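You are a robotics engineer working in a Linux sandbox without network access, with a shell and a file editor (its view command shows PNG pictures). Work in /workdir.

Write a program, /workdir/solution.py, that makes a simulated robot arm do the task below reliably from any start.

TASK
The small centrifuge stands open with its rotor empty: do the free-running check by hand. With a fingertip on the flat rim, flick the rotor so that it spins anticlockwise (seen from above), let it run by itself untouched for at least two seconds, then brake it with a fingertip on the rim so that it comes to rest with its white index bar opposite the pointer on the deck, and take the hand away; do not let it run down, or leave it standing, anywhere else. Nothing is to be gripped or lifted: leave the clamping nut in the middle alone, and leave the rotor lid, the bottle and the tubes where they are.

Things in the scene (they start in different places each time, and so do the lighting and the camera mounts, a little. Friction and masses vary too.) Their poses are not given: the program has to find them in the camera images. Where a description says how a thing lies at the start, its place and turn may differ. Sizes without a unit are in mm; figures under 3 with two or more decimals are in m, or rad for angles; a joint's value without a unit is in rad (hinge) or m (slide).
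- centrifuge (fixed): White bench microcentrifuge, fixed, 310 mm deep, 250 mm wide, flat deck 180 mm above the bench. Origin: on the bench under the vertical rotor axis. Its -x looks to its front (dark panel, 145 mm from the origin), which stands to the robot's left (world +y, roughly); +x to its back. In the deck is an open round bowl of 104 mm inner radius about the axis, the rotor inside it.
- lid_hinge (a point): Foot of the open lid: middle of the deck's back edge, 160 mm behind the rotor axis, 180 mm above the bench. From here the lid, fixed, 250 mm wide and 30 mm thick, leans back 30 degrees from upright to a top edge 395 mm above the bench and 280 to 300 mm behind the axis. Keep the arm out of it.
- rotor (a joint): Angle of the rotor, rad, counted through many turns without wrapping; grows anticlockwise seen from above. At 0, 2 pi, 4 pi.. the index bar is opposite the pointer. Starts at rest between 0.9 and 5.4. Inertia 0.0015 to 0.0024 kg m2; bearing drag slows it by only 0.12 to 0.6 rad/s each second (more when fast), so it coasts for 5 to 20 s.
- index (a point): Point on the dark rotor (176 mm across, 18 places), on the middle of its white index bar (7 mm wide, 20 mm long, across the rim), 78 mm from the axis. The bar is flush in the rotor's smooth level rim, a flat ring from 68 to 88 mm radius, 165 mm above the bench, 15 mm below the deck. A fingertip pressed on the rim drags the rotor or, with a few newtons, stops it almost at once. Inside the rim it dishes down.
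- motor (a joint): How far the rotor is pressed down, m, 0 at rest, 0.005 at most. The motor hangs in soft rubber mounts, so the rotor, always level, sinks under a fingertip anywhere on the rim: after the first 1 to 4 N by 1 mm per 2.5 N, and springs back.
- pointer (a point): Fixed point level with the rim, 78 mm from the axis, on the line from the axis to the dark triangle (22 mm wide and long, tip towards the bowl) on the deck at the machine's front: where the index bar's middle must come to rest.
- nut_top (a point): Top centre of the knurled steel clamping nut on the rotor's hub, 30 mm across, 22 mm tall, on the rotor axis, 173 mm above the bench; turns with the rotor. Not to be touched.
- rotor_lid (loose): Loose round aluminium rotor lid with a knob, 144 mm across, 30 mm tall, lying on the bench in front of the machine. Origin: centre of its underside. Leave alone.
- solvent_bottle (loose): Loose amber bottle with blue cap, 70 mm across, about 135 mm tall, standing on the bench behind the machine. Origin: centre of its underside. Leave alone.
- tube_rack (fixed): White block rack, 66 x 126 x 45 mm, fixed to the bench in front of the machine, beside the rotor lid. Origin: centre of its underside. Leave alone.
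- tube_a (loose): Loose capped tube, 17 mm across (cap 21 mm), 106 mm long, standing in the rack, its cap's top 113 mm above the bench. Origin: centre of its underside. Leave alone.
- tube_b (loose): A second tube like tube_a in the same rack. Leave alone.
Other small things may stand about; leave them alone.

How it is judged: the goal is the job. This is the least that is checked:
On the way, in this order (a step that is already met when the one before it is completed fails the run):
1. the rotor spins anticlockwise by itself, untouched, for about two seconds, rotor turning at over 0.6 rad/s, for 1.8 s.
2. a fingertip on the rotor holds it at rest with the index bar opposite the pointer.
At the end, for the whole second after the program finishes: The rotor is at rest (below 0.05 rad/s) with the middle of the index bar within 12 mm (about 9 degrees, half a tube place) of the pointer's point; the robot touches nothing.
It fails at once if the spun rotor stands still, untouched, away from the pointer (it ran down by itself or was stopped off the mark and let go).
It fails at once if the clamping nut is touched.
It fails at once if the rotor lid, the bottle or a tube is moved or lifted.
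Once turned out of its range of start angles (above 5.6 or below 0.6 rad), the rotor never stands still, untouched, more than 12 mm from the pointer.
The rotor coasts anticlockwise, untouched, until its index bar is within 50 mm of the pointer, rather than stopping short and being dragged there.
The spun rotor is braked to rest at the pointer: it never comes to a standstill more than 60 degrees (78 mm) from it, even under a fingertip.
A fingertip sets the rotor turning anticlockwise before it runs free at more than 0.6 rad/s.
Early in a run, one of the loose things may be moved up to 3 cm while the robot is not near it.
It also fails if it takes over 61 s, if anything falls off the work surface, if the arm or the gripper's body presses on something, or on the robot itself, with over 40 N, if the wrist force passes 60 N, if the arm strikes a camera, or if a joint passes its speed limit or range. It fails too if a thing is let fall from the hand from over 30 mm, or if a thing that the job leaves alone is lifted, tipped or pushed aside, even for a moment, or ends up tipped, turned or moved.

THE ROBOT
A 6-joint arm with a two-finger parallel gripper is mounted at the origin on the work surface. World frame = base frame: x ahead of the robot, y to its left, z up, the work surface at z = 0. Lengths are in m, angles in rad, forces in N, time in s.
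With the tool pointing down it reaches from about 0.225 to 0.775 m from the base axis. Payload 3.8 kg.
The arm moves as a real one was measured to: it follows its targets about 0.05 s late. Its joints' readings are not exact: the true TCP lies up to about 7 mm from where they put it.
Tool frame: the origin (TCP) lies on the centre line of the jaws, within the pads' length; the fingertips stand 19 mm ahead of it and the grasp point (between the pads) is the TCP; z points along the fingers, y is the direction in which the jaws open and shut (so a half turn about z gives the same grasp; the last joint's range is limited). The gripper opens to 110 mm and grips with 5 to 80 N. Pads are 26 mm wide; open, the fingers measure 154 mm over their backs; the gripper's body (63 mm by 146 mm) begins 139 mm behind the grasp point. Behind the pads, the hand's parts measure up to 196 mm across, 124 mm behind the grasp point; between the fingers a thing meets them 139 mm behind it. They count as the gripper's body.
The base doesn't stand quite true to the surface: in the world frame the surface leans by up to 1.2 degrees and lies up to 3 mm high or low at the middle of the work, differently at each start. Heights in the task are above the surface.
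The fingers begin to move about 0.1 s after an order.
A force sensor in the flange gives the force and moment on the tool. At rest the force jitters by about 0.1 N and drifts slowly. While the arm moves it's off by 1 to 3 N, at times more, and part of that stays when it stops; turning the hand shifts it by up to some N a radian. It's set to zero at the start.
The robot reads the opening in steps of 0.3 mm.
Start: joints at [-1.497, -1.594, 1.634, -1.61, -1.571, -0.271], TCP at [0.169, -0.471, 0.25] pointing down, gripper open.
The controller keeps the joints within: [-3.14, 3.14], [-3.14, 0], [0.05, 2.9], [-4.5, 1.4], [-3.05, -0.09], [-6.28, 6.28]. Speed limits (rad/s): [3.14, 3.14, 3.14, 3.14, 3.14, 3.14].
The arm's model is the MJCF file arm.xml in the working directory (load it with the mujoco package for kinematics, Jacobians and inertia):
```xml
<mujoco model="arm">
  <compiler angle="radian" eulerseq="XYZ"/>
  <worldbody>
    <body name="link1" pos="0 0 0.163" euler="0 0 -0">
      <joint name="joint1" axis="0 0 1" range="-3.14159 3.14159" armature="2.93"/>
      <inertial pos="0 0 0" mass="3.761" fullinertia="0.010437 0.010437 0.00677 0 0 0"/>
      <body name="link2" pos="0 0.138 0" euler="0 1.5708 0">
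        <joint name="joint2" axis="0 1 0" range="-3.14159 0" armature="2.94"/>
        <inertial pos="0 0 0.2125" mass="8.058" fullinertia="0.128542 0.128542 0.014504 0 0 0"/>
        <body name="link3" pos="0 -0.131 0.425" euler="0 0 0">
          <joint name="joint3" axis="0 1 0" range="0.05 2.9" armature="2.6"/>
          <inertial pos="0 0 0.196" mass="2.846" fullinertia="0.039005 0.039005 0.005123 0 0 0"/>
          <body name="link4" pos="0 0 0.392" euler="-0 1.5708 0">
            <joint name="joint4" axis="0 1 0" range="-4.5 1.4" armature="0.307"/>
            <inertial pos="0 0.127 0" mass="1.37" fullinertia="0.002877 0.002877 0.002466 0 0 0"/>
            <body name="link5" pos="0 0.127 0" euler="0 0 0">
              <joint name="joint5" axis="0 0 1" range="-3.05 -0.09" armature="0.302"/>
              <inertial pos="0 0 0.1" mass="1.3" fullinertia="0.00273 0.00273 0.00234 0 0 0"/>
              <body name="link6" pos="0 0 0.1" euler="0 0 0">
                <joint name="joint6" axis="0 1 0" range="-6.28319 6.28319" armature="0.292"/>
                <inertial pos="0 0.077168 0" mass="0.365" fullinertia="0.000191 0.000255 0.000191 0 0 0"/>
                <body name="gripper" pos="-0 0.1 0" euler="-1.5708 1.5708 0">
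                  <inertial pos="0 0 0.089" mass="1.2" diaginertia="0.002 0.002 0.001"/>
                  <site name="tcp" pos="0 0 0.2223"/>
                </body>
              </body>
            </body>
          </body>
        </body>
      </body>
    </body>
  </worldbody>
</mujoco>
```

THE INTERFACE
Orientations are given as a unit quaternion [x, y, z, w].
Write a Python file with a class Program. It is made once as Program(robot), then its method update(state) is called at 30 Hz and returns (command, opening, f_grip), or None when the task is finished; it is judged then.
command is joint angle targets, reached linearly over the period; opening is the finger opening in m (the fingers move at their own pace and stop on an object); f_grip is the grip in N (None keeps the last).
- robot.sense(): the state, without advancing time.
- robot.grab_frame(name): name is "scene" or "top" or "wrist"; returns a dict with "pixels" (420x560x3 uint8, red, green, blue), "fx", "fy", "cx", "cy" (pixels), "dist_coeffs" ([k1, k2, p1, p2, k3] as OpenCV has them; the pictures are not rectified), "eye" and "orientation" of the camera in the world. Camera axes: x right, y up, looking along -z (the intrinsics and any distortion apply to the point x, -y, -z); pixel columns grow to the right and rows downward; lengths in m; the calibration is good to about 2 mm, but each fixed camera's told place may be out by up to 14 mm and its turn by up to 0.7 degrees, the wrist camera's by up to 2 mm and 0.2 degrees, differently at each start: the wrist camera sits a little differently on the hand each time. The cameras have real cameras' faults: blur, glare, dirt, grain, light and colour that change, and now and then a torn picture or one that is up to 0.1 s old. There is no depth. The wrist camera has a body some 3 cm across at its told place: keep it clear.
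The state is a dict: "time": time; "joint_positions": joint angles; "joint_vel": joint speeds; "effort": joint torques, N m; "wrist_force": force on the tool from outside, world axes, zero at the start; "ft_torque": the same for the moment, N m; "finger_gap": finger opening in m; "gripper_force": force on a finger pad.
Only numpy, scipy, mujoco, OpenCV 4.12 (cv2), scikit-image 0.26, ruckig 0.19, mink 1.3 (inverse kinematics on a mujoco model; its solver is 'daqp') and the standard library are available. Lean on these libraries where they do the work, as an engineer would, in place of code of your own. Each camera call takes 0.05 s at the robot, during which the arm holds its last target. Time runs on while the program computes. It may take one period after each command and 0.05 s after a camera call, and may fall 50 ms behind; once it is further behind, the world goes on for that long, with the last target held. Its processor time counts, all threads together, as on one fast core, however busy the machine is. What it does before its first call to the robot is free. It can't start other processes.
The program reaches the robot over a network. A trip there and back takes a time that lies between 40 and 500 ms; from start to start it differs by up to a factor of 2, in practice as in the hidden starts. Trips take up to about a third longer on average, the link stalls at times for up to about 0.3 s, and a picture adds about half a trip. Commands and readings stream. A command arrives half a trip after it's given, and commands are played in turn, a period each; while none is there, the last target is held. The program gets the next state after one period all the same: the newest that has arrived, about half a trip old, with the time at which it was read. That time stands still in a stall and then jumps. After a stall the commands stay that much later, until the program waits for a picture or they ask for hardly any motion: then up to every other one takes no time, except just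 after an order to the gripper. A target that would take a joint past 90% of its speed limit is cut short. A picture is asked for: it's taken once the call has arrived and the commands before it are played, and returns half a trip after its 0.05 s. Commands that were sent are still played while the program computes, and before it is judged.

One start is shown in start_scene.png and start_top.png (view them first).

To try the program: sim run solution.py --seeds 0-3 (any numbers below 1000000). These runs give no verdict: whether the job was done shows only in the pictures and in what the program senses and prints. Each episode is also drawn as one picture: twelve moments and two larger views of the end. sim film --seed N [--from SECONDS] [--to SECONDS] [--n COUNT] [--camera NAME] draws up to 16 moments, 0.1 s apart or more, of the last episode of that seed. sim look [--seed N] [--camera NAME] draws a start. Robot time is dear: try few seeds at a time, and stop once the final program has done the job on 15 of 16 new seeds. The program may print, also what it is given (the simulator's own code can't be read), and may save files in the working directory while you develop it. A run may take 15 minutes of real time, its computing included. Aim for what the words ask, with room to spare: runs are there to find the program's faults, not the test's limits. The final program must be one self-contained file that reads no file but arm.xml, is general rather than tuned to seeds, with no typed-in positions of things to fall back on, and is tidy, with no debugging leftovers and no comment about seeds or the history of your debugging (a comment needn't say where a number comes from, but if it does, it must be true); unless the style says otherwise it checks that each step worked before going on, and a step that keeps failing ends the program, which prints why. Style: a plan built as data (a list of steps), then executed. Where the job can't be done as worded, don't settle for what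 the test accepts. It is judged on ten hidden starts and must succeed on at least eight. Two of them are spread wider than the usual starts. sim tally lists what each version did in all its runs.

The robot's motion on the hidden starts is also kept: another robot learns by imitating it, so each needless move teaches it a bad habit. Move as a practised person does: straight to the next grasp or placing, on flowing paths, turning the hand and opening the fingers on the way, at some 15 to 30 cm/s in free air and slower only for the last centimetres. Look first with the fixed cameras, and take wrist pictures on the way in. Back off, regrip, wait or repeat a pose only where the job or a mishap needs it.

```bash
cd /workdir; ls -la; sim --help; nproc; python -V
```

View /workdir/start_scene.png

View /workdir/start_top.png

```text
total 376
drwxr-xr-x  3 agent agent   4096 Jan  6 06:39 .
drwxr-xr-x 23 root  root    4096 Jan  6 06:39 ..
-rw-r--r--  1 agent agent   1907 Jan  1  1970 arm.xml
drwxr-xr-x  2 agent agent   4096 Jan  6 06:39 pics
-rw-r--r--  1 agent agent  82654 Jan  1  1970 start_scene.png
-rw-r--r--  1 agent agent 281685 Jan  1  1970 start_top.png
usage: sim [-h] {run,look,film,tally} ...

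positional arguments:
  {run,look,film,tally}

options:
  -h, --help            show this help message and exit
4
Python 3.13.15
```

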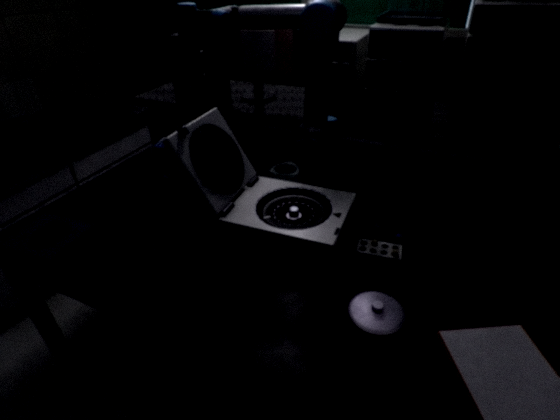

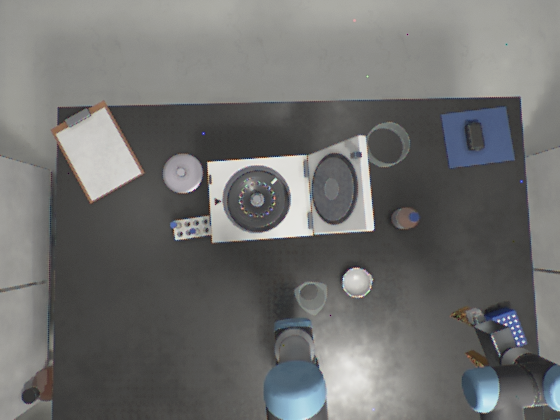

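```bash
cd /workdir; for c in run look film tally; do sim $c --help; done; ls pics; sim tally
```

```text
usage: sim run [-h] [--seeds SEEDS] [--film] program

positional arguments:
  program

options:
  -h, --help     show this help message and exit
  --seeds SEEDS
  --film
usage: sim look [-h] [--seed SEED] [--camera CAMERA]

options:
  -h, --help       show this help message and exit
  --seed SEED
  --camera CAMERA
usage: sim film [-h] [--seed SEED] [--from START] [--to STOP] [--n N]
                [--camera CAMERA]

options:
  -h, --help       show this help message and exit
  --seed SEED
  --from START
  --to STOP
  --n N
  --camera CAMERA
usage: sim tally [-h] [program]

positional arguments:
  program

options:
  -h, --help  show this help message and exit
no runs yet
```

```bash
cd /workdir; for s in 1 2 3; do for c in top scene wrist; do sim look --seed $s --camera $c; done; done; ls pics
```

```text
picture: /workdir/pics/look_1.png
picture: /workdir/pics/look_2.png
picture: /workdir/pics/look_3.png
picture: /workdir/pics/look_4.png
picture: /workdir/pics/look_5.png
picture: /workdir/pics/look_6.png
picture: /workdir/pics/look_7.png
picture: /workdir/pics/look_8.png
picture: /workdir/pics/look_9.png
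look_1.png
look_2.png
look_3.png
look_4.png
look_5.png
look_6.png
look_7.png
look_8.png
look_9.png
```

```bash
cd /workdir; python -c "
import cv2,numpy as np
im=[cv2.imread(f'pics/look_{i}.png') for i in range(1,10)]
print(im[0].shape)
cv2.imwrite('m.png',np.vstack([np.hstack(im[i*3:i*3+3]) for i in range(3)]))"
```

View /workdir/m.png

```text
(420, 560, 3)
```

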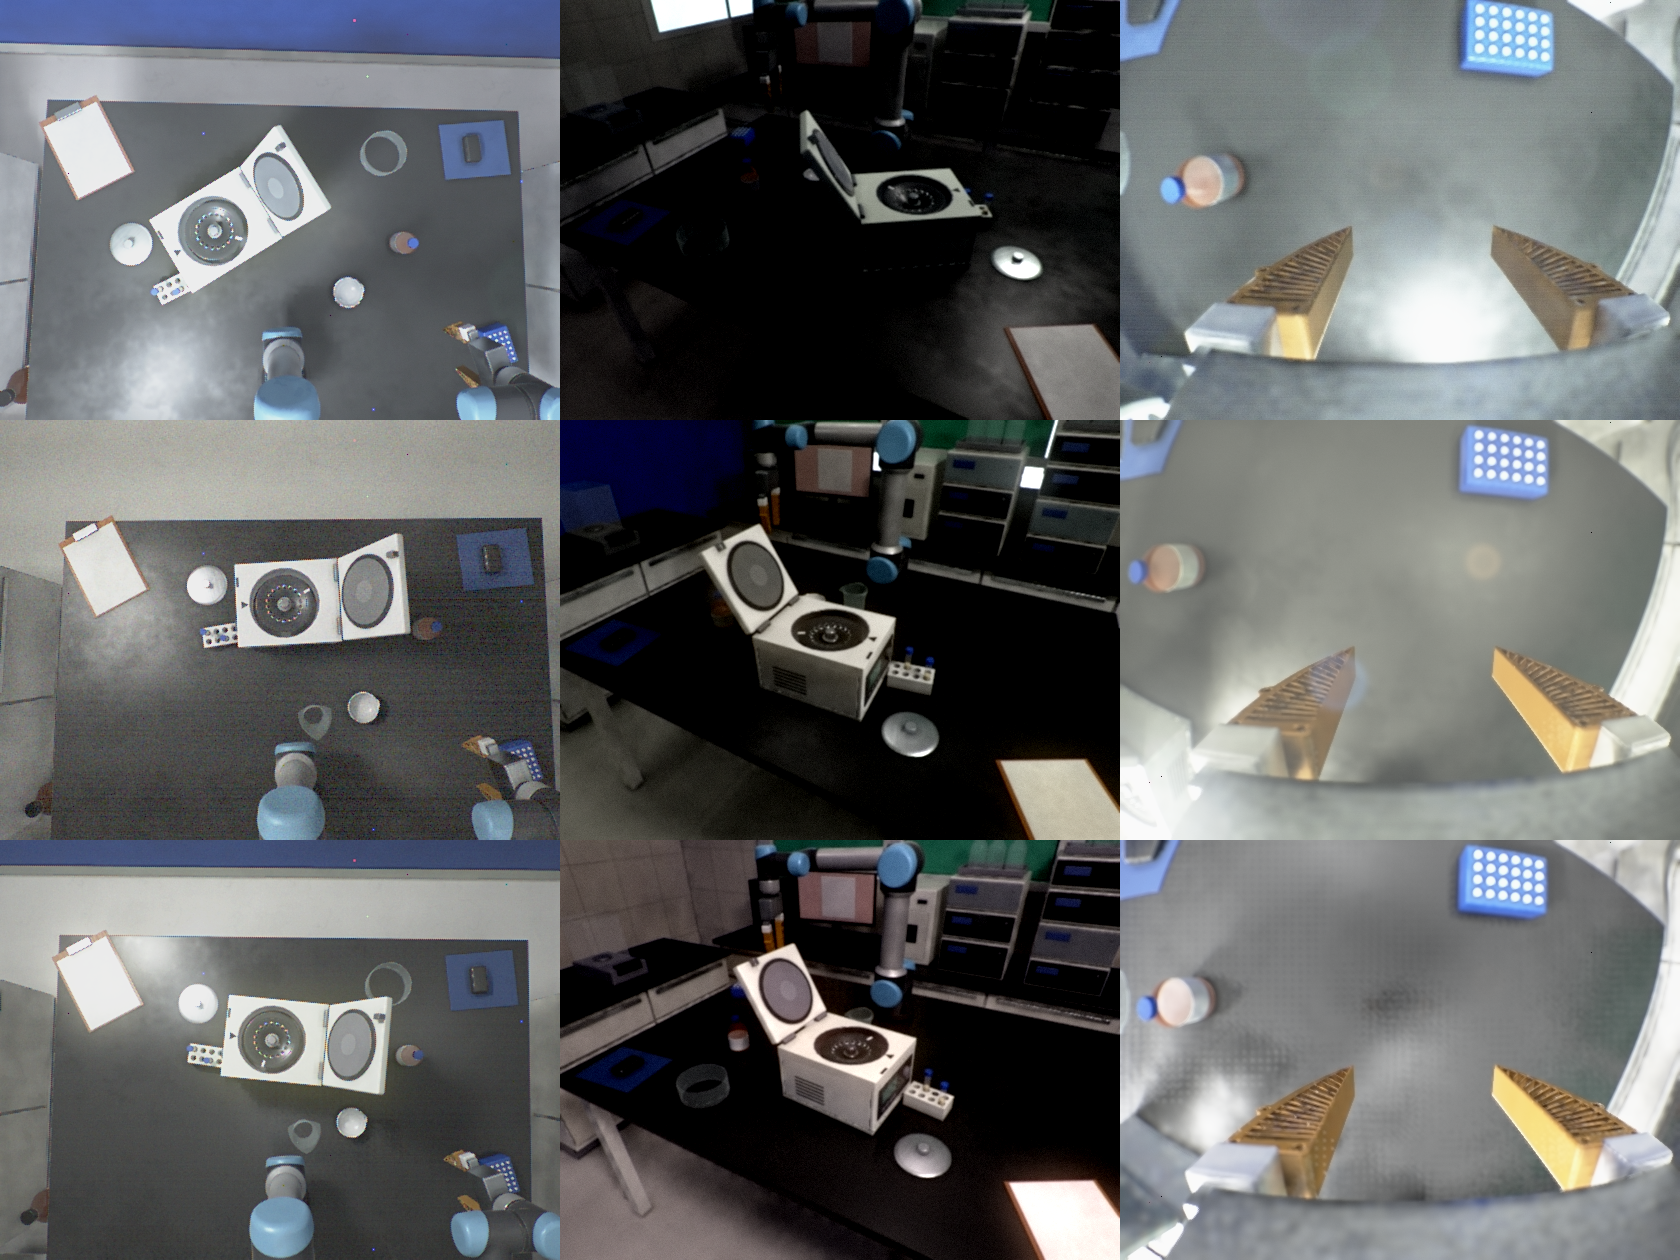

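```bash
cd /workdir; mkdir -p dev; cat > dev/probe.py <<'E'
import numpy as np, pickle, time
class Program:
    def __init__(s, robot):
        s.r=robot; s.k=0; s.fr=[]
        st=robot.sense(); print({k:v for k,v in st.items()})
        s.q=np.array(st['joint_positions'])
    def update(s, st):
        s.k+=1
        print(s.k, round(st['time'],3), round(s.r.sense()['time'],3), st['finger_gap'])
        if s.k in (3,4,5,40):
            n={3:'top',4:'scene',5:'wrist',40:'wrist'}[s.k]
            f=s.r.grab_frame(n); s.fr.append((n,f,st))
            print(n,{k:v for k,v in f.items() if k!='pixels'}, s.r.sense()['time'])
        if s.k>42:
            pickle.dump(s.fr,open('/workdir/dev/probe_%d.pkl'%int(time.time()),'wb')); return None
        return s.q,0.0,20
E
sim run dev/probe.py --seeds 1-2; ls dev
```

```text
seed 1: ran (3.48 s)
  peaks (forces smoothed over 0.04 s; joint_speed as a share of its limit): {'wrist_N': 0.03, 'joint_speed': 0.0}
  printed:
    {'time': 0.0, 'joint_positions': array([-1.497288, -1.594284,  1.633812, -1.610328, -1.570788, -0.271284]), 'joint_vel': array([-4.70115334e-04, -1.48627618e-05, -5.19359820e-04, -7.15074555e-04,
            1.85710004e-03,  1.08850440e-03]), 'effort': array([ 4.11590966e-01, -2.37359087e+01, -2.45290938e+01, -2.80078292e+00,
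            4.78633898e-02,  9.18323349e-03]), 'wrist_force': array([0., 0., 0.]), 'ft_torque': array([0.0074551 , 0.00496978, 0.00280916]), 'gripper_force': 0.0, 'finger_gap': 0.110476}
    1 0.0 0.0 0.110476
    2 0.0 0.0 0.110476
    3 0.017 0.017 0.110476
    top {'fx': 361.4508333333334, 'fy': 361.4508333333334, 'cx': 279.5, 'cy': 209.5, 'dist_coeffs': array([-0.,  0.,  0.,  0.,  0.]), 'eye': array([0.48141288, 0.06247635, 1.25717551]), 'orientation': array([ 0.01508791, -0.02943707, -0.70117511,  0.71222136])} 0.2
    4 0.233 0.233 0.09059600000000001
    scene {'fx': 376.075, 'fy': 375.90000000000003, 'cx': 280.375, 'cy': 209.85, 'dist_coeffs': array([-0.028 ,  0.0185,  0.    ,  0.    ,  0.    ]), 'eye': array([1.38975999, 0.45249639, 0.72118863]), 'orientation': array([0.24144957, 0.40158253, 0.75256127, 0.46269332])} 0.3917
    5 0.45 0.45 0.00852
    wrist {'fx': 297.66625, 'fy': 297.26375, 'cx': 279.5, 'cy': 209.5, 'dist_coeffs': array([-0.19051,  0.02   ,  0.     ,  0.     ,  0.     ]), 'eye': array([ 0.21296481, -0.5368865 ,  0.4513511 ]), 'orientation': array([ 0.01998816, -0.11639204,  0.97818759, -0.1708871 ])} 0.6167
    6 0.65 0.65 0.000568
    7 0.683 0.683 0.000568
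    8 0.717 0.717 0.000568
    9 0.75 0.75 0.000568
    10 0.775 0.775 0.000568
    11 0.817 0.817 0.000568
    12 0.842 0.842 0.000568
    13 0.892 0.892 0.000568
    14 0.917 0.917 0.000568
    15 0.942 0.942 0.000568
    16 0.975 0.975 0.000568
    17 1.017 1.017 0.000568
    18 1.05 1.05 0.000568
    19 1.092 1.092 0.000568
    20 1.1 1.1 0.000568
    21 1.133 1.133 0.000568
    22 1.158 1.158 0.000568
    23 1.217 1.217 0.000568
    24 1.258 1.258 0.000568
    25 1.283 1.283 0.000568
    26 1.317 1.317 0.000568
    27 1.35 1.35 0.000568
    28 1.383 1.383 0.000568
    29 1.425 1.425 0.000568
    30 1.45 1.45 0.000568
    31 1.467 1.467 0.000568
    32 1.517 1.517 0.000568
    33 1.542 1.542 0.000568
    34 1.583 1.583 0.000568
    35 1.625 1.625 0.000568
    36 1.658 1.658 0.000568
    37 1.683 1.683 0.000568
    38 1.717 1.717 0.000568
    39 1.75 1.75 0.000568
    40 1.783 1.783 0.000568
    wrist {'fx': 297.66625, 'fy': 297.26375, 'cx': 279.5, 'cy': 209.5, 'dist_coeffs': array([-0.19051,  0.02   ,  0.     ,  0.     ,  0.     ]), 'eye': array([ 0.21296481, -0.53688652,  0.45135108]), 'orientation': array([ 0.01998819, -0.11639203,  0.97818758, -0.17088716])} 1.9833
    41 2.017 2.017 0.000568
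    42 2.05 2.05 0.000568
    43 2.083 2.083 0.000568
seed 2: ran (3.82 s)
  peaks (forces smoothed over 0.04 s; joint_speed as a share of its limit): {'wrist_N': 0.03, 'joint_speed': 0.0}
  printed:
    {'time': 0.0, 'joint_positions': array([-1.49724 , -1.594284,  1.633824, -1.610292, -1.570824, -0.271248]), 'joint_vel': array([-0.00037794, -0.00061954,  0.00074041,  0.00067202,  0.00083628,
           -0.00079552]), 'effort': array([-3.16794163e-01, -2.31742004e+01, -2.45855114e+01, -2.83816780e+00,
           -1.75091688e-02, -7.16541811e-03]), 'wrist_force': array([0., 0., 0.]), 'ft_torque': array([-0.00011444,  0.00108306,  0.00081673]), 'gripper_force': 0.0, 'finger_gap': 0.110476}
    1 0.0 0.0 0.110476
    2 0.0 0.0 0.110476
    3 0.0 0.0 0.110476
    top {'fx': 361.4508333333334, 'fy': 361.4508333333334, 'cx': 279.5, 'cy': 209.5, 'dist_coeffs': array([-0.,  0.,  0.,  0.,  0.]), 'eye': array([0.46097605, 0.0110542 , 1.26486393]), 'orientation': array([-0.04457521,  0.0115571 ,  0.70655932, -0.70615396])} 0.3583
    4 0.383 0.383 0.03408
    scene {'fx': 376.075, 'fy': 375.90000000000003, 'cx': 280.375, 'cy': 209.85, 'dist_coeffs': array([-0.028 ,  0.0185,  0.    ,  0.    ,  0.    ]), 'eye': array([1.35745672, 0.45112054, 0.73727787]), 'orientation': array([0.25551232, 0.39271346, 0.75910192, 0.45194454])} 0.6083
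    5 0.617 0.617 0.000568
    wrist {'fx': 297.66625, 'fy': 297.26375, 'cx': 279.5, 'cy': 209.5, 'dist_coeffs': array([-0.19051,  0.02   ,  0.     ,  0.     ,  0.     ]), 'eye': array([ 0.21298462, -0.53687186,  0.45133629]), 'orientation': array([ 0.02000428, -0.11641741,  0.97818353, -0.1708912 ])} 0.8583
    6 0.892 0.892 0.000568
    7 0.942 0.942 0.000568
    8 0.967 0.967 0.000568
    9 1.008 1.008 0.000568
    10 1.042 1.042 0.000568
    11 1.058 1.058 0.000568
    12 1.108 1.108 0.000568
    13 1.133 1.133 0.000568
    14 1.167 1.167 0.000568
    15 1.208 1.208 0.000568
    16 1.242 1.242 0.000568
    17 1.275 1.275 0.000568
    18 1.317 1.317 0.000568
    19 1.35 1.35 0.000568
    20 1.375 1.375 0.000568
    21 1.408 1.408 0.000568
    22 1.45 1.45 0.000568
    23 1.483 1.483 0.000568
    24 1.517 1.517 0.000568
    25 1.55 1.55 0.000568
    26 1.567 1.567 0.000568
    27 1.6 1.6 0.000568
    28 1.65 1.65 0.000568
    29 1.658 1.658 0.000568
    30 1.692 1.692 0.000568
    31 1.733 1.733 0.000568
    32 1.767 1.767 0.000568
    33 1.817 1.817 0.000568
    34 1.85 1.85 0.000568
    35 1.875 1.875 0.000568
    36 1.9 1.9 0.000568
    37 1.933 1.933 0.000568
    38 1.975 1.975 0.000568
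    39 2.008 2.008 0.000568
    40 2.042 2.042 0.000568
    wrist {'fx': 297.66625, 'fy': 297.26375, 'cx': 279.5, 'cy': 209.5, 'dist_coeffs': array([-0.19051,  0.02   ,  0.     ,  0.     ,  0.     ]), 'eye': array([ 0.21298468, -0.53687186,  0.45133633]), 'orientation': array([ 0.02000405, -0.11641737,  0.97818354, -0.17089118])} 2.275
    41 2.292 2.292 0.000568
    42 2.367 2.367 0.000568
    43 2.392 2.392 0.000568
seed 1 drawn, picture: /workdir/pics/film_2_1.png
seed 2 drawn, picture: /workdir/pics/film_2_2.png
2 run
probe.py
probe_1799217648.pkl
probe_1799217649.pkl
```

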